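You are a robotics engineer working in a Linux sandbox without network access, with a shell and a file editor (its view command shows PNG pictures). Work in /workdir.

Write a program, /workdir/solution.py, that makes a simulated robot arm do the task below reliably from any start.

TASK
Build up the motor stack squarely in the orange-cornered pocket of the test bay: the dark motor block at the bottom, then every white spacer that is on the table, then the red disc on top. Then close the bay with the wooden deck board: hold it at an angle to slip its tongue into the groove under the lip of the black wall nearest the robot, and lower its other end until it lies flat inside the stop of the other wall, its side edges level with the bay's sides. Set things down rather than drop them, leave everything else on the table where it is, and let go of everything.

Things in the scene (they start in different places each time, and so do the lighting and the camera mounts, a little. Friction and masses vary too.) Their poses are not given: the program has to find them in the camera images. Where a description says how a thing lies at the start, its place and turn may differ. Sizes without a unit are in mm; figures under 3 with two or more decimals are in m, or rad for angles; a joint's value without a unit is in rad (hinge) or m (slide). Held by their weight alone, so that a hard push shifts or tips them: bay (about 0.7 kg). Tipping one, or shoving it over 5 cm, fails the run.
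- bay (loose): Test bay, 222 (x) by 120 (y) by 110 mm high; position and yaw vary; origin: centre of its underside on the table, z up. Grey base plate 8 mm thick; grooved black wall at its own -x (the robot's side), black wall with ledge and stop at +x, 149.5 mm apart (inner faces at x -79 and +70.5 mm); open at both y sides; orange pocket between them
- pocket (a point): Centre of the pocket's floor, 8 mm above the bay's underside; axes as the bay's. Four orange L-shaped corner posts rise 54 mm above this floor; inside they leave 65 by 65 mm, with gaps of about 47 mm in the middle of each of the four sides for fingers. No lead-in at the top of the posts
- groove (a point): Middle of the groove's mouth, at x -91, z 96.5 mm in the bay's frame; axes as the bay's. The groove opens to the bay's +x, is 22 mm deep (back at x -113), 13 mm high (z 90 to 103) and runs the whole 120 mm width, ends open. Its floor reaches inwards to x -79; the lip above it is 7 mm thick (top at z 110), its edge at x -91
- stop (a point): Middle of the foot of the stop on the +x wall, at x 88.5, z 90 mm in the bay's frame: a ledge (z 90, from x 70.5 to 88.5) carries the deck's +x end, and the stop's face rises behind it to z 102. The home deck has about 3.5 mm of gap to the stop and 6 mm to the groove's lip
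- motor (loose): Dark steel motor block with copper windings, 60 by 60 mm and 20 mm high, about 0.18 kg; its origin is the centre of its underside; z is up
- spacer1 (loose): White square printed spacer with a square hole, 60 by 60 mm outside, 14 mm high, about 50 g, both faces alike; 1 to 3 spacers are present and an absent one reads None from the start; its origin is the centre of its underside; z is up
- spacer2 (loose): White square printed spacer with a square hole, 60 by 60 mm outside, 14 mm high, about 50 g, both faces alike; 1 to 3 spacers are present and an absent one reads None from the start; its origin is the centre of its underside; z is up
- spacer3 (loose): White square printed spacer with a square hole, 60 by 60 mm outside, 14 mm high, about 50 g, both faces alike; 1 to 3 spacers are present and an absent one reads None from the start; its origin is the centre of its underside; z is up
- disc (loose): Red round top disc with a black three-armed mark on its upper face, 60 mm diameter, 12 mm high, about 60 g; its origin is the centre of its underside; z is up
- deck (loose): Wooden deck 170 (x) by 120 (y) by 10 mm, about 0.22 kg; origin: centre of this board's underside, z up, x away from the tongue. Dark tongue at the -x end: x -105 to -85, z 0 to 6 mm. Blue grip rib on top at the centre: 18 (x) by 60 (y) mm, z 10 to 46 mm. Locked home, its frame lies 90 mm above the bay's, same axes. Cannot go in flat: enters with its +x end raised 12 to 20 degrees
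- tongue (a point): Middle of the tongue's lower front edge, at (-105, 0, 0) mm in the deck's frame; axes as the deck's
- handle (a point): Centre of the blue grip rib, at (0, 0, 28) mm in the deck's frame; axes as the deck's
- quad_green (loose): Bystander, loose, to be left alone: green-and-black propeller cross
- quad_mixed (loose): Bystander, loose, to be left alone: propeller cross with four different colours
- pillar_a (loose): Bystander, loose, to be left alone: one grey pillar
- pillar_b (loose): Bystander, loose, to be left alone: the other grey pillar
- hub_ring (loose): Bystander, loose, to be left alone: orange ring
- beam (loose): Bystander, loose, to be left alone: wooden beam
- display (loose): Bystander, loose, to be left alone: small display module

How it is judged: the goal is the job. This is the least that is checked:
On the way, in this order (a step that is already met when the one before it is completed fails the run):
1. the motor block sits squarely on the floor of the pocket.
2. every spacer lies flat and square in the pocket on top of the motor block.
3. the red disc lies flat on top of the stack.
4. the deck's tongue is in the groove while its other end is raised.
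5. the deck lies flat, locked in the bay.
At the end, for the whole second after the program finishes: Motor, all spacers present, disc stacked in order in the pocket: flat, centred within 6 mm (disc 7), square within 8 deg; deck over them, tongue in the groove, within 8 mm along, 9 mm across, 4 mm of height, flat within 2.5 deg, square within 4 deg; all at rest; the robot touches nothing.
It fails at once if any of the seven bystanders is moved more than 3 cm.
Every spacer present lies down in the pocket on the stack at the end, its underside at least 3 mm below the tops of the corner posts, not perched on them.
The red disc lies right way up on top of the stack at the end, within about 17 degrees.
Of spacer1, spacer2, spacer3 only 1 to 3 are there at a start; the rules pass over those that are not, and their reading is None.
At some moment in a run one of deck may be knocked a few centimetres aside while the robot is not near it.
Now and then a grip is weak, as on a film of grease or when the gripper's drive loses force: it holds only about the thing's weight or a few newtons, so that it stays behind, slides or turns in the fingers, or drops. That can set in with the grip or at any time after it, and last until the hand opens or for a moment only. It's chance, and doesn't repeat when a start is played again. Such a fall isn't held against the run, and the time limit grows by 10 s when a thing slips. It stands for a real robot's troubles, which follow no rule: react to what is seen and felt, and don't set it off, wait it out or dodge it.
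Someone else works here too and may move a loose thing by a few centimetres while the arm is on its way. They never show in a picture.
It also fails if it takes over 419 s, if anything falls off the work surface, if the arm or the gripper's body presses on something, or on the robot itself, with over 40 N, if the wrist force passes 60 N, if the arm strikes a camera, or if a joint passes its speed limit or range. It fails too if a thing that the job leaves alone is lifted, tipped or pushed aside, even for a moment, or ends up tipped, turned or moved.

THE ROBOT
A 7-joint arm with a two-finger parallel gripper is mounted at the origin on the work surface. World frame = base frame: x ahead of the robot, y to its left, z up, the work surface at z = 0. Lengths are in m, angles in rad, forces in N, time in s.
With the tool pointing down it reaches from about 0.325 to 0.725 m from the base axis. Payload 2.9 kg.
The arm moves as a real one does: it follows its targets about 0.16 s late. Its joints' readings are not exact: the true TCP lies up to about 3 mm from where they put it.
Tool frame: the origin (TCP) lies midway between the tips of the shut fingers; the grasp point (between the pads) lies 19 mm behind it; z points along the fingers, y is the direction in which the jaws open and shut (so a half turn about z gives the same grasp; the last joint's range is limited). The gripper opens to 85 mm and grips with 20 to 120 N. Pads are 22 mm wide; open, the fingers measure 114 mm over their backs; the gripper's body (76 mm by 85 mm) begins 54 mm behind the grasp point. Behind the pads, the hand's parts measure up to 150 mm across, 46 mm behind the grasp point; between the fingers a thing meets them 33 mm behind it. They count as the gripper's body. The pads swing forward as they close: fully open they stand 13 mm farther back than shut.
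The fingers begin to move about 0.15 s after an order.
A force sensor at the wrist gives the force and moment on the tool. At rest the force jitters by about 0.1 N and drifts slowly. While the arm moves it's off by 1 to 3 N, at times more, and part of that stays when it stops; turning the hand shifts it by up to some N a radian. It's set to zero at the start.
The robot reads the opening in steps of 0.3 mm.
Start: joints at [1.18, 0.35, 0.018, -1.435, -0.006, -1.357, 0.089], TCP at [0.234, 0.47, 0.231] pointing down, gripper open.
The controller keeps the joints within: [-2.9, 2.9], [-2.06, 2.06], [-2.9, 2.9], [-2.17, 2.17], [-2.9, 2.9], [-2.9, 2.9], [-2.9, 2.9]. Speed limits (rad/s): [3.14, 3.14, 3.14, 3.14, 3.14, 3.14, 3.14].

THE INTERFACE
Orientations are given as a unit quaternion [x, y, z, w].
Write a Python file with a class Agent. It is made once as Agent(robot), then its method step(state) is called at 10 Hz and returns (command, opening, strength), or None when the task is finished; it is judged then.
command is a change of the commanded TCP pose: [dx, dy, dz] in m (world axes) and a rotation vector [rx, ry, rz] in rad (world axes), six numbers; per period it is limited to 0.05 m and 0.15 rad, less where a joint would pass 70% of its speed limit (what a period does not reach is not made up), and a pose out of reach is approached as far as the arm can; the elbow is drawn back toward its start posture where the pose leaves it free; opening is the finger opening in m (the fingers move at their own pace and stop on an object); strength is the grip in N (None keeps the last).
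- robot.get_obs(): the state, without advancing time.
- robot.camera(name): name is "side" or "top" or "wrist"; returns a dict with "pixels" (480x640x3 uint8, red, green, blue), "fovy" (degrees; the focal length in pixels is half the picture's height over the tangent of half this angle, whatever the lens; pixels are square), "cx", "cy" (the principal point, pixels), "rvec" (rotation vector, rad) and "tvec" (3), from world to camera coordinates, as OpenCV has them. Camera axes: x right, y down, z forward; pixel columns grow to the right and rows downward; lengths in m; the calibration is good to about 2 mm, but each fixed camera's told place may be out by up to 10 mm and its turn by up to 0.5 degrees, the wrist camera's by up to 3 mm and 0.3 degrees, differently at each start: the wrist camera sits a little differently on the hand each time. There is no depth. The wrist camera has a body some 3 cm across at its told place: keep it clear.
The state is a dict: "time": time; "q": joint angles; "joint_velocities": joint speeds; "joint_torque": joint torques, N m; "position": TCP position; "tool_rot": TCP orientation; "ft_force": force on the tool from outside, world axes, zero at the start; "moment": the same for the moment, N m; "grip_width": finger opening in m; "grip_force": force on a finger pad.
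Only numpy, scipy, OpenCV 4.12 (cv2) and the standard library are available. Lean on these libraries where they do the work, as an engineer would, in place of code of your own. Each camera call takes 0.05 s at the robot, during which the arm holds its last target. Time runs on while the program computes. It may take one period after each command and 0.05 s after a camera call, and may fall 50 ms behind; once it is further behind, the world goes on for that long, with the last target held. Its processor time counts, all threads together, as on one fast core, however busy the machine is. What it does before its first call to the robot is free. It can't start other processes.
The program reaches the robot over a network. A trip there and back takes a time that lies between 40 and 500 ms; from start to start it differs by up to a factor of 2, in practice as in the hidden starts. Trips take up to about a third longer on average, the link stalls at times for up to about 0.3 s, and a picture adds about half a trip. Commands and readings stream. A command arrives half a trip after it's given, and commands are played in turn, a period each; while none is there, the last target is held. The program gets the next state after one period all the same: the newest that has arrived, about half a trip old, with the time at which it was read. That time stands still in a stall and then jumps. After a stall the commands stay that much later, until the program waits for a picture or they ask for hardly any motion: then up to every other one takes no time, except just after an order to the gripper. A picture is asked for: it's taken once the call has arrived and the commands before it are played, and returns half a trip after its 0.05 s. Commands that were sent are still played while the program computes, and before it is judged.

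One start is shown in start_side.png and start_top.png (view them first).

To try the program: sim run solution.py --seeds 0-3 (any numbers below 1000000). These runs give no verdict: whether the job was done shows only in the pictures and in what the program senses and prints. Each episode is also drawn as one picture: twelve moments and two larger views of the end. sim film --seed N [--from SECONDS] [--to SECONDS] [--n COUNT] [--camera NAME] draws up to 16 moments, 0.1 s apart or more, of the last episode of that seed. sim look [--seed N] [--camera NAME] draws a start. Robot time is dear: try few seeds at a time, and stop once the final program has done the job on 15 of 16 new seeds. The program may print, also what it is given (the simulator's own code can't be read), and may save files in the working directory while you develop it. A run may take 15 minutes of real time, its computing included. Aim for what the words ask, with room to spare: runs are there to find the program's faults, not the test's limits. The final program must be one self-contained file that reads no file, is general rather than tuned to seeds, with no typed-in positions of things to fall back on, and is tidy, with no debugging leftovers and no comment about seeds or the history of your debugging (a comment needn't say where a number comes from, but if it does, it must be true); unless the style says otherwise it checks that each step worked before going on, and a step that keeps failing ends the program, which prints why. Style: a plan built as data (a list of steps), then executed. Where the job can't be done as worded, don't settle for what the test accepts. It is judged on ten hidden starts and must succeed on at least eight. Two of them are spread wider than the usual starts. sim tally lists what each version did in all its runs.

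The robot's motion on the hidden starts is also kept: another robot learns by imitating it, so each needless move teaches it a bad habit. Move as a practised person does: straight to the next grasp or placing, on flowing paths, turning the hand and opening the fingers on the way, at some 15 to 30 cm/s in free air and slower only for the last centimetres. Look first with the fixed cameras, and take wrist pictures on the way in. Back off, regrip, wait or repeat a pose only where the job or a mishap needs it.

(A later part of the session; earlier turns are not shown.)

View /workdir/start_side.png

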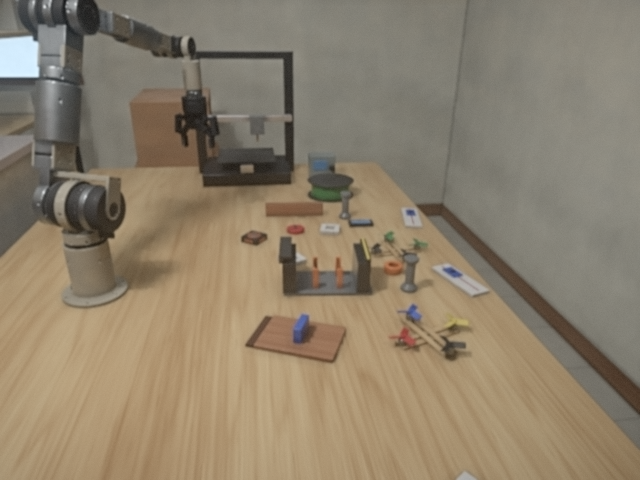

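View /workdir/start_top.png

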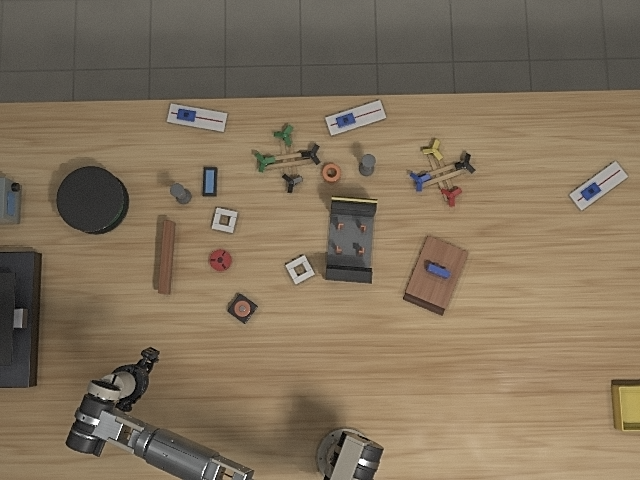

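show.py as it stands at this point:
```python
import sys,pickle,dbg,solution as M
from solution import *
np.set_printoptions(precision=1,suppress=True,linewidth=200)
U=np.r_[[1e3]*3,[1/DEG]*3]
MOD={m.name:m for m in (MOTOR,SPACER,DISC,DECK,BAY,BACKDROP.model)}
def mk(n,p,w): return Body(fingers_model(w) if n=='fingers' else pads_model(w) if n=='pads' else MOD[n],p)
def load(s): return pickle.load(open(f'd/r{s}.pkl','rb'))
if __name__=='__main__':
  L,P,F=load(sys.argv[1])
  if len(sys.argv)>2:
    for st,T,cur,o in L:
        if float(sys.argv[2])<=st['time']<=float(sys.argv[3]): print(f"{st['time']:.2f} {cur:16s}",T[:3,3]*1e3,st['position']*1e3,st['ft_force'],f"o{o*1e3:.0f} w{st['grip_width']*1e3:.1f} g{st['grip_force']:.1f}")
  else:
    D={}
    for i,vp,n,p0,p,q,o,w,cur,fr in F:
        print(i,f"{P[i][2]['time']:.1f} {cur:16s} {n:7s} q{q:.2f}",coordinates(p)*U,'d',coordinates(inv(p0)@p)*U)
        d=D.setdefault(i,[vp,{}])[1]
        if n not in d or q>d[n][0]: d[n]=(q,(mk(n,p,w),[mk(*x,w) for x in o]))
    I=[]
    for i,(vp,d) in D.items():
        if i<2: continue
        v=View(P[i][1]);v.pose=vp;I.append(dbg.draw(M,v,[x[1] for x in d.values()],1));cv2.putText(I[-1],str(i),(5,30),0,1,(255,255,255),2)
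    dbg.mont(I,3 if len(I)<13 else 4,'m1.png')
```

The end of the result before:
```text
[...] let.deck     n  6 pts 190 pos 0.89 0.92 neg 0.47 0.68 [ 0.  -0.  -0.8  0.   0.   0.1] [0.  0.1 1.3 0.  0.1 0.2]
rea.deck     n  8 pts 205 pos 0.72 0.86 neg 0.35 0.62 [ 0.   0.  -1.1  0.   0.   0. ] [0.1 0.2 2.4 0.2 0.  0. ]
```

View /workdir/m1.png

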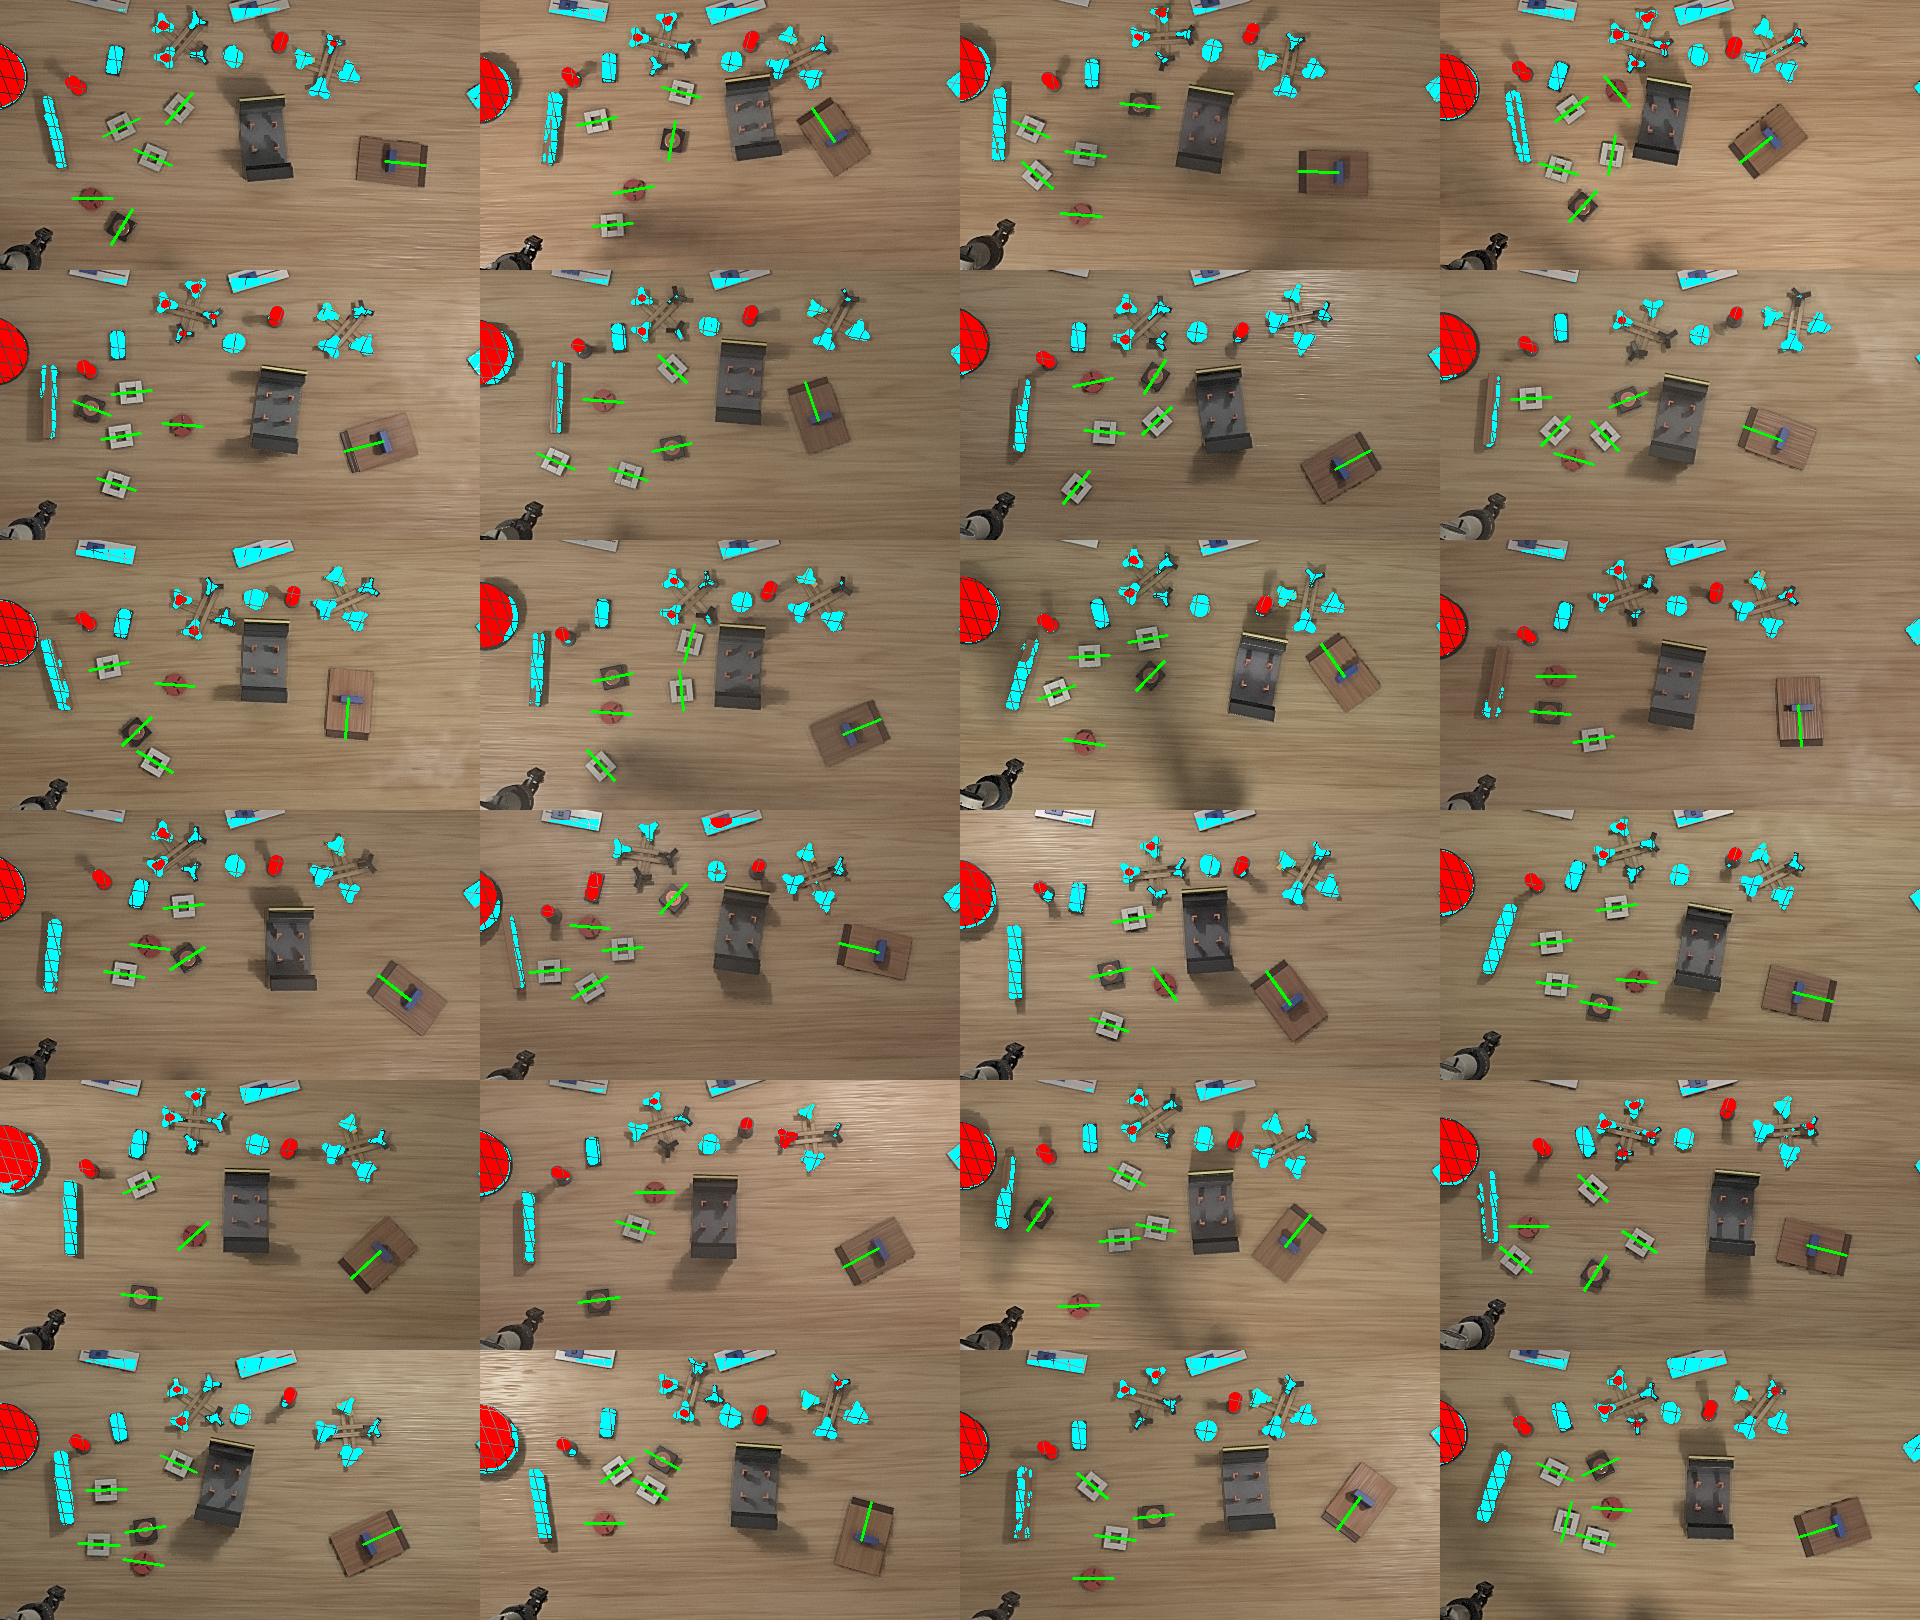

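```bash
cd /workdir; python3 -c "
from show import *
for s in ('17','33','43'):
  L,P,F=load(s);i=np.argmax([np.linalg.norm(l[0]['ft_force']) for l in L])
  for st,T,c,o in L[i-3:i+5]:print(c,T[:3,3]*1e3,st['position']*1e3,st['ft_force'],round(st['grip_width']*1e3,1),round(st['grip_force']))
  print()
"; awk 'length>120' solution.py | wc -l; sed -n '/^class Agent/,$p' solution.py
```

```text
carry:spacer [509.2 129.8   3.6] [509.8 129.   -1.4] [-0.4  0.7  9.8] 59.1 30
carry:spacer [509.2 129.8  13.8] [509.8 129.1  -1.5] [-2.1  0.6 15. ] 59.1 31
carry:spacer [509.2 129.8  30.7] [509.8 129.1  -1.5] [-3.7  0.7 20.5] 59.1 31
carry:spacer [509.2 129.7  53.4] [509.8 129.1  -1.6] [-5.   0.8 24.3] 59.1 32
carry:spacer [509.8 128.6  79.2] [509.8 129.   -1.5] [-4.2  0.6 21.6] 59.1 31
carry:spacer [511.5 124.9 103.3] [509.8 129.   -1.5] [-3.1  0.4 16.9] 59.1 31
carry:spacer [515.  117.7 121.1] [509.8 129.1  -1.3] [ 0.1 -0.4  0.8] 59.1 29
carry:spacer [519.8 107.5 130.3] [506.7 127.8   6. ] [ 0.6 -0.  -1.1] 59.1 29

carry:motor [556.9 215.8   1.1] [557.8 214.4   0.3] [-0.3 -0.4  9. ] 59.4 32
carry:motor [556.9 215.8   5.6] [557.7 214.4   0.3] [-0.5 -0.4 13.2] 59.4 32
carry:motor [556.9 215.8  15.6] [557.7 214.4   0.2] [-2.7 -0.9 17. ] 59.4 33
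carry:motor [556.9 215.8  32.3] [557.7 214.4   0.2] [-2.2 -0.9 18.5] 59.4 33
carry:motor [556.9 215.6  54.7] [557.8 214.4   0.2] [-1.9 -0.8 17.8] 59.4 33
carry:motor [557.2 213.2  80.3] [557.7 214.4   0.2] [-0.7 -0.7 14. ] 59.4 32
carry:motor [557.8 205.3 104.3] [557.8 214.4   0.4] [ 0.2 -0.3 -1.9] 59.4 30
carry:motor [559.3 189.4 121.9] [554.9 213.9   5.1] [-0.4  0.1 -3.1] 59.4 30

carry:disc [627.7 175.6  12.5] [628.1 174.6  -1.5] [-1.8 -0.5 11.3] 58.5 28
carry:disc [627.7 175.6  28.1] [628.1 174.6  -1.5] [-3.  -1.  14.2] 58.5 28
carry:disc [627.7 175.6  49.2] [628.2 174.7  -1.6] [-3.7 -1.1 16.5] 58.5 28
carry:disc [627.4 174.5  73.8] [628.3 174.7  -1.6] [-4.1 -1.3 18.4] 58.5 28
carry:disc [626.3 170.6  97.8] [628.4 174.7  -1.6] [-3.9 -1.6 16.8] 58.5 28
carry:disc [624.  162.1 116.6] [628.5 174.8  -1.4] [ 0.  -0.9  3.5] 58.5 27
carry:disc [620.4 149.3 127.4] [626.5 174.1   0.9] [-0.8 -0.2 -2.1] 58.5 27
carry:disc [616.2 133.8 130.9] [623.8 172.2  15.7] [-0.3 -0.2 -1.6] 58.5 27

0
class Agent:
    def __init__(self, robot):
        cv2.setNumThreads(1)
        self.robot = robot
        self.finders = {finder.model: finder for finder in (
            Finder(BAY, 0.6, 80), Finder(MOTOR, 0.45, 45), Finder(SPACER, 0.55, 45, least_quality=0.65),
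            Finder(DISC, 0.7, 5, least_quality=0.3), Finder(DECK, 0.6, 180, least_quality=0.42))}
        self.program = self.run()
        self.arm = None
        self.mount = None                  # the wrist camera's told pose in the hand's frame
        self.mount_error = np.zeros(3)     # and its offset from there
        self.bay = None
        self.loose, self.placed = [], []
        self.clutter = None
        self.top_error = None              # shift from the top camera's view to the wrist's
        self.grasp = None                  # the held thing's pose in the hand's frame
        self.free_spot = None              # hand pose at which it was taken from the table

    def step(self, state):
        self.arm = self.arm or Arm(state)
        self.arm.state = state
        return next(self.program, None)

    # ---- plan and execution

    def make_plan(self, bodies):
        plan = []
        for body in bodies:
            if body.model is DECK:
                actions = [self.reach, self.grip, self.carry, self.slip_in, self.let_go]
            else:
                actions = [self.reach, self.grip, self.carry, self.lower_in, self.let_go]
            if body.model is DISC:
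                actions.insert(0, self.check_for_spacers)
            plan += [Step(action, body) for action in actions]
        return plan

    def run(self):
        try:
            self.measure_mount()
            yield from self.survey()
            yield from self.execute(self.make_plan(self.loose))
            print("Done: the stack is built and the deck is home.")
        except GiveUp as reason:
            print(f"Stopped: {reason}")

    def execute(self, plan):
        """Run the steps. A step may return further steps; a mishap leads back to an earlier one."""
        index, failures = 0, Counter()
        while index < len(plan):
            action, body = plan[index]
            index += 1
            try:
                if body not in self.placed:
                    plan[index:index] = (yield from action(body)) or []
            except Mishap as mishap:
                reason = f"{action.__name__} ({body.model.name}): {mishap}"
                print(f"Mishap at {self.arm.state['time']:.1f} s in {reason}")
                failures[body] += 1
                if failures[body] == MAX_TRIES:
                    raise GiveUp(f"{MAX_TRIES} tries failed, the last in {reason}") from None
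                index = plan.index(Step((yield from self.recover(body, mishap)), body))

    # ---- seeing

    def measure_mount(self):
        """Measure the wrist camera's offset along the jaws from where it sees the pads."""
        view, hand = View(self.robot.camera("wrist")), self.arm.hand
        self.mount = inv(hand) @ view.pose
        pads = Body(pads_model(self.arm.width), hand)
        pads.pose = view.search(pads, [], [hand], lattice(*[span(4 * MM, MM)] * 3))[0]
        offset = inv(hand) @ view.fit(pads, [], [3 * MM] * 3 + [0] * 3).pose
        self.mount_error[1] = np.clip(-offset[1, 3], -3 * MM, 3 * MM)

    def survey(self):
        """Find everything from above, moving the arm out of the picture if it hides something."""
        for last_try in (False, True):
            top = View(self.robot.camera("top"))
            found = {model: finder.find(top, MAX_SPACERS if model is SPACER else 1)
                     for model, finder in self.finders.items()}
            missing = [model.name for model in found if not found[model]]
            if not missing:
                break
            if last_try:
                raise GiveUp(f"the top camera shows no {', '.join(missing)}")
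            yield from self.arm.move([Waypoint(pose(yaw=0.35) @ self.arm.target)])
        bodies = [Body(model, frame) for model in found for frame in found[model]]
        self.bay, motor, *spacers, disc, deck = bodies
        self.loose = bodies[1:]
        points = clutter(top, bodies)
        self.clutter = points[np.linalg.norm(points[:, :2] - self.arm.target[:2, 3], axis=1) > 0.19]
        spacers.sort(key=lambda spacer: -self.choose_grasp(spacer).room)
        self.loose = [motor, *spacers, disc, deck]

    def look(self):
        """A wrist picture, and the fingers (posed as the hand) when it was taken."""
        view = View(self.robot.camera("wrist"))
        self.arm.state = self.robot.get_obs()
        hand = view.pose @ inv(self.mount)
        view.pose = hand @ pose(*self.mount_error) @ self.mount
        return view, Body(fingers_model(self.arm.width), hand)

    def see_loose(self, view, fingers, body):
        """Update the poses of a body on the table and of its close neighbours."""
        fit = find_flat(view, body, [self.bay], [fingers])
        if body.model is DECK:         # from above, a shadow can pass for the tongue
            reversed_deck = Body(DECK, fit.pose @ pose(yaw=np.pi))
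            fit = best_of([fit, view.fit(reversed_deck, [self.bay, fingers], [0.01, 0.01, 0, 0.2, 0, 0])])
        if fit.quality < GOOD_FIT:
            raise NotSeen("it is not where it was")
        seen = at_height(fit.pose, 0)
        if self.top_error is None and distance(seen, body.pose) < 0.024:
            self.top_error = seen[:2, 3] - body.pose[:2, 3]
            self.clutter[:, :2] += self.top_error
            for other in self.loose + ([] if self.placed else [self.bay]):
                other.pose = pose(*self.top_error) @ other.pose
        body.pose = seen
        for other in self.loose:
            if other is not body and other.model is not DECK and distance(other.pose, seen) < 0.125:
                rest = [each for each in self.loose if each is not other and distance(each.pose, seen) < 0.2]
                fit = find_flat(view, other, [], [fingers, *rest], height_doubt=0)
                if fit.quality > CLEAR_FIT:
                    other.pose = fit.pose

    def see_fallen(self, view, fingers, body):
        """Update the pose of a body that was not set down in good order."""
        by_bay = self.by_bay(body)
        scene = [self.bay, *self.placed]
        flat = find_flat(view, Body(body.model, upright(body.pose, 0)), scene, [fingers])
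        on_table = flat.quality > GOOD_FIT and flat.pose[2, 3] < 6 * MM
        fits = [flat._replace(quality=flat.quality + 0.08 if on_table else 0)]
        if not on_table or KDTree(self.obstacles(body)[:, :2]).query(flat.pose[:2, 3])[0] < body.model.radius:
            fits.append(find_tumbled(view, body, scene, [fingers], LIP_TOP if by_bay else 0.03))
            if by_bay:
                fits.append(view.fit(Body(body.model, self.home(body)), [fingers, *scene], FREE, WIDE_REACHES))
        seen, quality = best_of(fits)
        askew = seen[2, 3] > 6 * MM or tilt_of(seen) > 6 * DEG or self.over_bay(seen, 0.015)
        if quality > FAIR_FIT and upside_down(view, Body(body.model, seen), [fingers]):
            raise (NotSeen if askew else GiveUp)(f"the {body.model.name} seems to have fallen upside down")
        if quality < GOOD_FIT or any(np.linalg.norm((part.pose - seen)[:3, 3]) < 8 * MM for part in self.placed):
            raise NotSeen("it is not where it fell")
        body.pose, body.fallen = seen if askew else upright(seen, 0), askew
        if by_bay:
            with suppress(NotSeen):
                self.see_bay(view, [fingers, body])

    def see_bay(self, view, hiding, trust=0.0):
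        """Update the bay's pose. With some trust, its apparent height corrects the camera's."""
        fit = find_flat(view, self.bay, self.placed, hiding, 3 * MM if trust else 0)
        if fit.quality < FAIR_FIT:
            raise NotSeen("the bay is not where it was")
        self.mount_error[2] -= trust * fit.pose[2, 3]
        view.pose = pose(z=-fit.pose[2, 3]) @ view.pose
        self.move_bay(at_height(fit.pose, 0))

    def see_from_above(self, body):
        """Swing the arm out of the way and find the body, or else the bay, with the top camera."""
        wanted = body if self.grasp is None else self.bay
        bearing = np.arctan2(wanted.pose[1, 3], wanted.pose[0, 3])
        aside = bearing + (0.75 if bearing < -0.2 else -0.75)
        x, y, z, yaw = hand_coordinates(self.arm.target)[:4]
        yield from self.arm.move([Waypoint(pose(yaw=aside) @ pose(0.45, 0, max(z, 0.2), yaw - np.arctan2(y, x)))])
        found = self.finders[wanted.model].find(View(self.robot.camera("top")), MAX_SPACERS)
        others = [other for other in self.loose + self.placed if other.model is wanted.model and other is not wanted]
        for frame in found:
            if distance(frame, wanted.pose) < 0.3 and all(distance(frame, other.pose) > 0.05 for other in others):
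                if wanted is self.bay:
                    self.move_bay(self.from_top(frame))
                else:
                    body.pose = self.from_top(frame)
                break

    # ---- geometry of the job

    def from_top(self, frame):
        return frame if self.top_error is None else pose(*self.top_error) @ frame

    def move_bay(self, frame):
        for part in self.placed:
            part.pose = frame @ inv(self.bay.pose) @ part.pose
        self.bay.pose = frame

    def over_bay(self, frame, margin):
        return (np.abs((inv(self.bay.pose) @ frame)[:2, 3]) - margin < [0.115, 0.06]).all()

    def by_bay(self, body):
        return self.over_bay(body.pose, body.model.radius + 0.04)

    def home(self, body):
        """Where the body belongs."""
        stack = POCKET_FLOOR + sum(part.model.height for part in self.placed)
        return self.bay.pose @ pose(z=LEDGE if body.model is DECK else stack)

    def tick_off(self, body):
        """Count the body as placed if it was seen at home; returns whether it was."""
        offset = inv(self.home(body)) @ body.pose
        if body.model is DECK:
            offset, shift, tilt, yaw = pose(1.5 * MM) @ offset, [5 * MM, 5 * MM, 4 * MM], 2.5 * DEG, 3 * DEG
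        else:
            shift, tilt, yaw = 5 * MM, 7 * DEG, 8 * DEG
        if ((np.abs(offset[:3, 3]) > shift).any() or tilt_of(offset) > tilt
                or abs(wrap(yaw_of(offset), body.model.period)) > yaw):
            return False
        body.pose = self.home(body)
        self.loose.remove(body)
        self.placed.append(body)
        return True

    def obstacles(self, body):
        others = [other for other in (self.bay, *self.placed, *self.loose) if other is not body]
        return np.vstack([self.clutter, *(other.points for other in others)])

    def choose_grasp(self, body):
        """The grasp with room for the hand and little turning."""
        grip, options = GRIPS[body.model], []
        table = lattice(*(centre + span(0.1, 0.01) for centre in body.pose[:2, 3]))
        obstacles = np.r_[self.obstacles(body), table]
        obstacles = obstacles[np.linalg.norm(obstacles[:, :2] - body.pose[:2, 3], axis=1) < 0.16]
        yaw_now = hand_coordinates(self.arm.target)[3]
        for turn, levelling in itertools.product(grip.yaws, (0, 0.5, 1) if body.fallen else (0,)):
            hand = body.pose @ pose(z=grip.height + (3 * MM if body.fallen else 0), yaw=turn)
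            pitch = levelling * coordinates(hand)[4]
            hand = hand @ pose(z=0.01, pitch=-pitch) @ pose(z=-0.01)
            x, y, _, yaw = hand_coordinates(hand)[:4]
            if abs(yaw - np.arctan2(y, x)) < WRIST_RANGE:
                yaw_home = yaw_of(self.bay.pose) + (turn if body.model is DECK else 0)
                room = clearance(hand, grip, obstacles)
                turning = abs(yaw - yaw_now) + 1.05 * abs(yaw - yaw_home) + 15 * abs(pitch)
                merit = min(room, 0.015) + 0.08 * min(room, 0.045) - 0.002 * turning
                options.append((merit, Grasp(hand, turn, room)))
        return max(options, key=lambda option: option[0])[1]

    def above_bay(self, body):
        """The hand pose from which one picture shows both the held body and the bay."""
        if body.model is not DECK:
            return self.bay.pose @ pose(z=CARRY_HEIGHT) @ inv(self.grasp)
        x, _, tilt, _ = DECK_ENTRY[0]
        # A little aside, so that the camera sees the bay past the deck's edge.
        return deck_pose(self.bay.pose, x, CARRY_HEIGHT + 0.01, tilt) @ inv(self.grasp) @ pose(-0.035)

    def deck_entry(self):
        return [Waypoint(deck_pose(self.bay.pose, x, z, tilt) @ inv(self.grasp), speed, 0.012 if z > LIP_TOP else 0.005)
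                for x, z, tilt, speed in DECK_ENTRY]

    def way_up(self, body):
        """Waypoints that lift the held body clear of everything."""
        hand, way = self.arm.target, []
        held = Body(body.model, hand @ self.grasp)
        if body.model is DECK:
            x, y, z = apply(inv(self.bay.pose) @ held.pose, np.array([TONGUE_X, 0, 0]))
            if -0.118 < x < -0.085 and abs(y) < 0.1 and abs(z - LEDGE) < 0.01:
                way = [Waypoint(step.pose @ self.grasp @ pose(y=y) @ inv(self.grasp), SLOW, 0.005)
                       for step in self.deck_entry()[3::-1]]
                return way + [Waypoint(pose(z=0.02) @ way[-1].pose, APPROACH, 0.01)]
        rise = CARRY_HEIGHT + 0.015 - held.points[:, 2].min()
        if rise < 0.02:
            return way
        obstacles = self.obstacles(body)
        tall, own = obstacles[obstacles[:, 2] > 0.07, :2], held.points[:, :2]
        gaps, nearest = KDTree(tall).query(own)
        away = held.pose[:2, 3] - tall[nearest[gaps.argmin()]]
        lean = away / np.linalg.norm(away) * max(0.025 - gaps.min(), 0)
        return [Waypoint(pose(*lean, rise) @ hand, FAST, min(0.5 * rise, 0.025 + gaps.min()))]

    def holds(self, body):
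        return self.grasp is not None and self.arm.width > GRIPS[body.model].width - 5 * MM

    def holding_check(self, body):
        def check():
            held = self.arm.hand @ self.grasp
            if not self.holds(body):
                body.pose = pose(*0.7 * (held - body.pose)[:2, 3]) @ body.pose      # about where it lands
                raise Mishap("it slipped out of the fingers")
            body.pose = held
        return check

    # ---- steps

    def check_for_spacers(self, _):
        """Before the disc goes on, plan for any spacer that the first picture did not show."""
        room = MAX_SPACERS - sum(part.model is SPACER for part in self.placed)
        found = self.finders[SPACER].find(View(self.robot.camera("top")), MAX_SPACERS) if room else []
        left = [Body(SPACER, self.from_top(frame)) for frame in found if distance(frame, self.bay.pose) > 0.07]
        self.loose += left[:room]
        yield from ()
        return self.make_plan(left[:room])

    def reach(self, body):
        """Fly over the body, look at it, and bring the open fingers down around it."""
        arm, grip = self.arm, GRIPS[body.model]
        arm.opening = PART_GRIP.opening
        height = LOOK_HEIGHT + (0.02 if body.model is DECK else 0)
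        hand = self.choose_grasp(body).hand
        if body.fallen and self.by_bay(body):
            height += 0.12 if body.model is DECK else 0.025
            if body.model is not DECK:
                hand = pose(*body.pose[:2, 3], yaw=yaw_of(self.bay.pose))
        for _ in range(2):
            above = upright(hand, height)
            rise = [Waypoint(at_height(arm.target, max(height, 0.14)), FAST, 0.06)]
            yield from arm.move((rise if arm.target[2, 3] < height - 0.025 else []) + [Waypoint(above)])
            if body.fallen:
                self.see_fallen(*self.look(), body)
                if self.tick_off(body):
                    return
            else:
                self.see_loose(*self.look(), body)
            hand, turn, room = self.choose_grasp(body)
            if abs(yaw_of(inv(above) @ hand)) < 50 * DEG and distance(above, hand) < (0.025 if body.fallen else 0.06):
                break
        if room < -0.008 or tilt_of(hand) > 50 * DEG:
            raise Mishap("there is no room for the hand around it")
        if body.model is not DECK:
            body.pose = body.pose @ pose(yaw=turn)
        if not body.fallen:
            self.free_spot = hand
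        arm.opening = np.clip(grip.opening + room - 0.01, grip.width + 7 * MM, grip.opening)
        speed, last_speed = (SLOW, CREEP) if body.fallen else (APPROACH, SLOW)
        yield from arm.move([Waypoint(hand @ pose(z=0.07), APPROACH, 0.03),
                             Waypoint(hand @ pose(z=0.012), speed, 0.01), Waypoint(hand, last_speed)],
                            arm.bump_check(10), acceleration=0.5)

    def grip(self, body):
        """Close the fingers and feel the body between them."""
        arm, grip = self.arm, GRIPS[body.model]
        arm.opening, arm.strength = 0.0, grip.strength
        yield from arm.wait(2.5, lambda: arm.width < grip.width - 3 * MM or (
            arm.width < grip.width + 1.5 * MM and arm.state["grip_force"] > 1))
        if abs(arm.width - grip.width) > 3 * MM:
            raise Mishap("the fingers did not close on it")
        held = inv(arm.hand) @ body.pose
        turn = pose(yaw=round(yaw_of(held) / (np.pi / 2)) * np.pi / 2)
        x, _, z, _, pitch, _ = coordinates(held @ inv(turn))
        self.grasp = pose(x, 0, z, pitch=pitch if body.fallen else 0) @ turn
        if body.fallen and (body.model is DECK or abs(pitch) > 6 * DEG):
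            raise BadGrasp("it lay askew, so the grasp is not exact")

    def carry(self, body):
        """Bring the body over the bay and see both in one picture."""
        arm, holding = self.arm, self.holding_check(body)
        for _ in range(2):
            yield from arm.move([*self.way_up(body), Waypoint(self.above_bay(body))], holding)
            view, fingers = self.look()
            holding()
            body.pose = fingers.pose @ self.grasp
            expected = self.bay.pose
            self.see_bay(view, [fingers, body], 0 if body.model is DECK else 1 / (1 + len(self.placed)))
            fit, slipped = find_in_hand(view, body, fingers, [self.bay, *self.placed])
            if fit.quality < FAIR_FIT + (0.05 if body.model is DECK else 0):
                raise BadGrasp("it is not seen where it was gripped")
            self.grasp = inv(fingers.pose) @ fit.pose
            x, _, z = self.grasp[:3, 3]
            if slipped if body.model is DECK else (abs(x) > 9 * MM or z > 5 * MM or tilt_of(self.grasp) > 8 * DEG):
                raise BadGrasp("it has slid or turned in the fingers")
            if distance(expected, self.bay.pose) < 0.025:
                break
        yield from arm.catch_up()

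    def lower_in(self, body):
        """Lower a part between the posts onto the stack."""
        def hand(height):
            return self.bay.pose @ pose(z=height) @ inv(self.grasp)

        seat = self.home(body)[2, 3]
        yield from self.set_down(body, [
            Waypoint(hand(0.108), 0.1, 0.012), Waypoint(hand(max(POST_TOP, seat) + 0.008), 0.1, 0.004),
            Waypoint(hand(seat + 0.002), 0.06, 0.001), Waypoint(hand(seat), CREEP)])

    def slip_in(self, body):
        """Slide the tilted deck's tongue under the lip, then pivot it down onto the ledge."""
        yield from self.set_down(body, self.deck_entry())

    def set_down(self, body, waypoints, slack=0.006):
        """Follow the waypoints and press lightly, going further down until support is felt."""
        arm, holding, bump, loads = self.arm, self.holding_check(body), self.arm.bump_check(14), []
        last = waypoints[-1]._replace(pose=pose(z=-1.3 * MM) @ waypoints[-1].pose)

        def check():
            holding()
            loads.append(arm.force[2])
            if arm.hand[2, 3] > last.pose[2, 3] + 5 * MM:
                bump()

        def supported():
            return arm.force[2] > np.median(loads[-12:]) + 1.5

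        yield from arm.move([*waypoints[:-1], last], check, acceleration=GENTLE)
        yield from arm.wait(1.2, lambda: supported() or arm.hand[2, 3] < last.pose[2, 3] + 1.2 * MM)
        while not supported():
            holding()
            if arm.target[2, 3] < last.pose[2, 3] - slack:
                raise Mishap("no support was felt under it")
            yield arm.command(pose(z=-0.25 * MM) @ arm.target)

    def let_go(self, body):
        """Open the fingers and see that the body lies where it belongs."""
        arm = self.arm
        arm.opening, self.grasp = GRIPS[body.model].opening, None
        body.pose = self.home(body)
        yield from arm.wait(3 * PERIOD if body.model is DECK else 2 * PERIOD)
        if body.model is DECK:
            yield from arm.move([Waypoint(pose(z=0.1) @ arm.target, APPROACH)], acceleration=GENTLE)
        view, fingers = self.look()
        if body.model is DECK:
            fit = view.fit(self.bay, [fingers, body], [5 * MM, 5 * MM, 0, 0.05, 0, 0], WIDE_REACHES)
            if fit.quality > FAIR_FIT:
                self.move_bay(fit.pose)
        fit = view.fit(body, [fingers, self.bay, *self.placed], [3 * MM] * 3 + [0.05, 0.01, 0.01], WIDE_REACHES)
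        body.pose = fit.pose
        if fit.quality < FAIR_FIT or not self.tick_off(body):
            raise Mishap("it is not seen lying where it belongs")

    # ---- mishaps

    def recover(self, body, mishap):
        """Get into a safe state; returns the action with which to go on."""
        arm = self.arm
        if self.holds(body):
            if not isinstance(mishap, BadGrasp):
                yield from arm.move(self.way_up(body))
                if isinstance(mishap, NotSeen):
                    yield from self.see_from_above(body)
                return self.carry
            with suppress(Mishap):
                yield from self.put_back(body)
        if arm.width > GRIPS[body.model].width - 5 * MM:
            arm.opening = max(arm.opening, GRIPS[body.model].opening)
            yield from arm.wait(4 * PERIOD)
        elif arm.target[2, 3] < LOOK_HEIGHT:
            yield from arm.move([Waypoint(at_height(arm.target, LOOK_HEIGHT))])
        self.grasp = None
        body.pose, body.fallen = upright(body.pose, 0), True
        if isinstance(mishap, NotSeen):
            yield from self.see_from_above(body)
        return self.reach

    def put_back(self, body):
        """Set a badly held body down where it was taken from, to grip it afresh."""
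        lowest = apply(self.grasp, body.model.points)[:, 2].min()
        spot = at_height(self.free_spot, 6 * MM - lowest)
        yield from self.arm.move([*self.way_up(body), Waypoint(pose(z=CARRY_HEIGHT) @ spot, FAST, 0.02),
                                  Waypoint(pose(z=0.03) @ spot, APPROACH)], self.holding_check(body))
        yield from self.set_down(body, [Waypoint(spot, 0.025)], slack=0.012)
```

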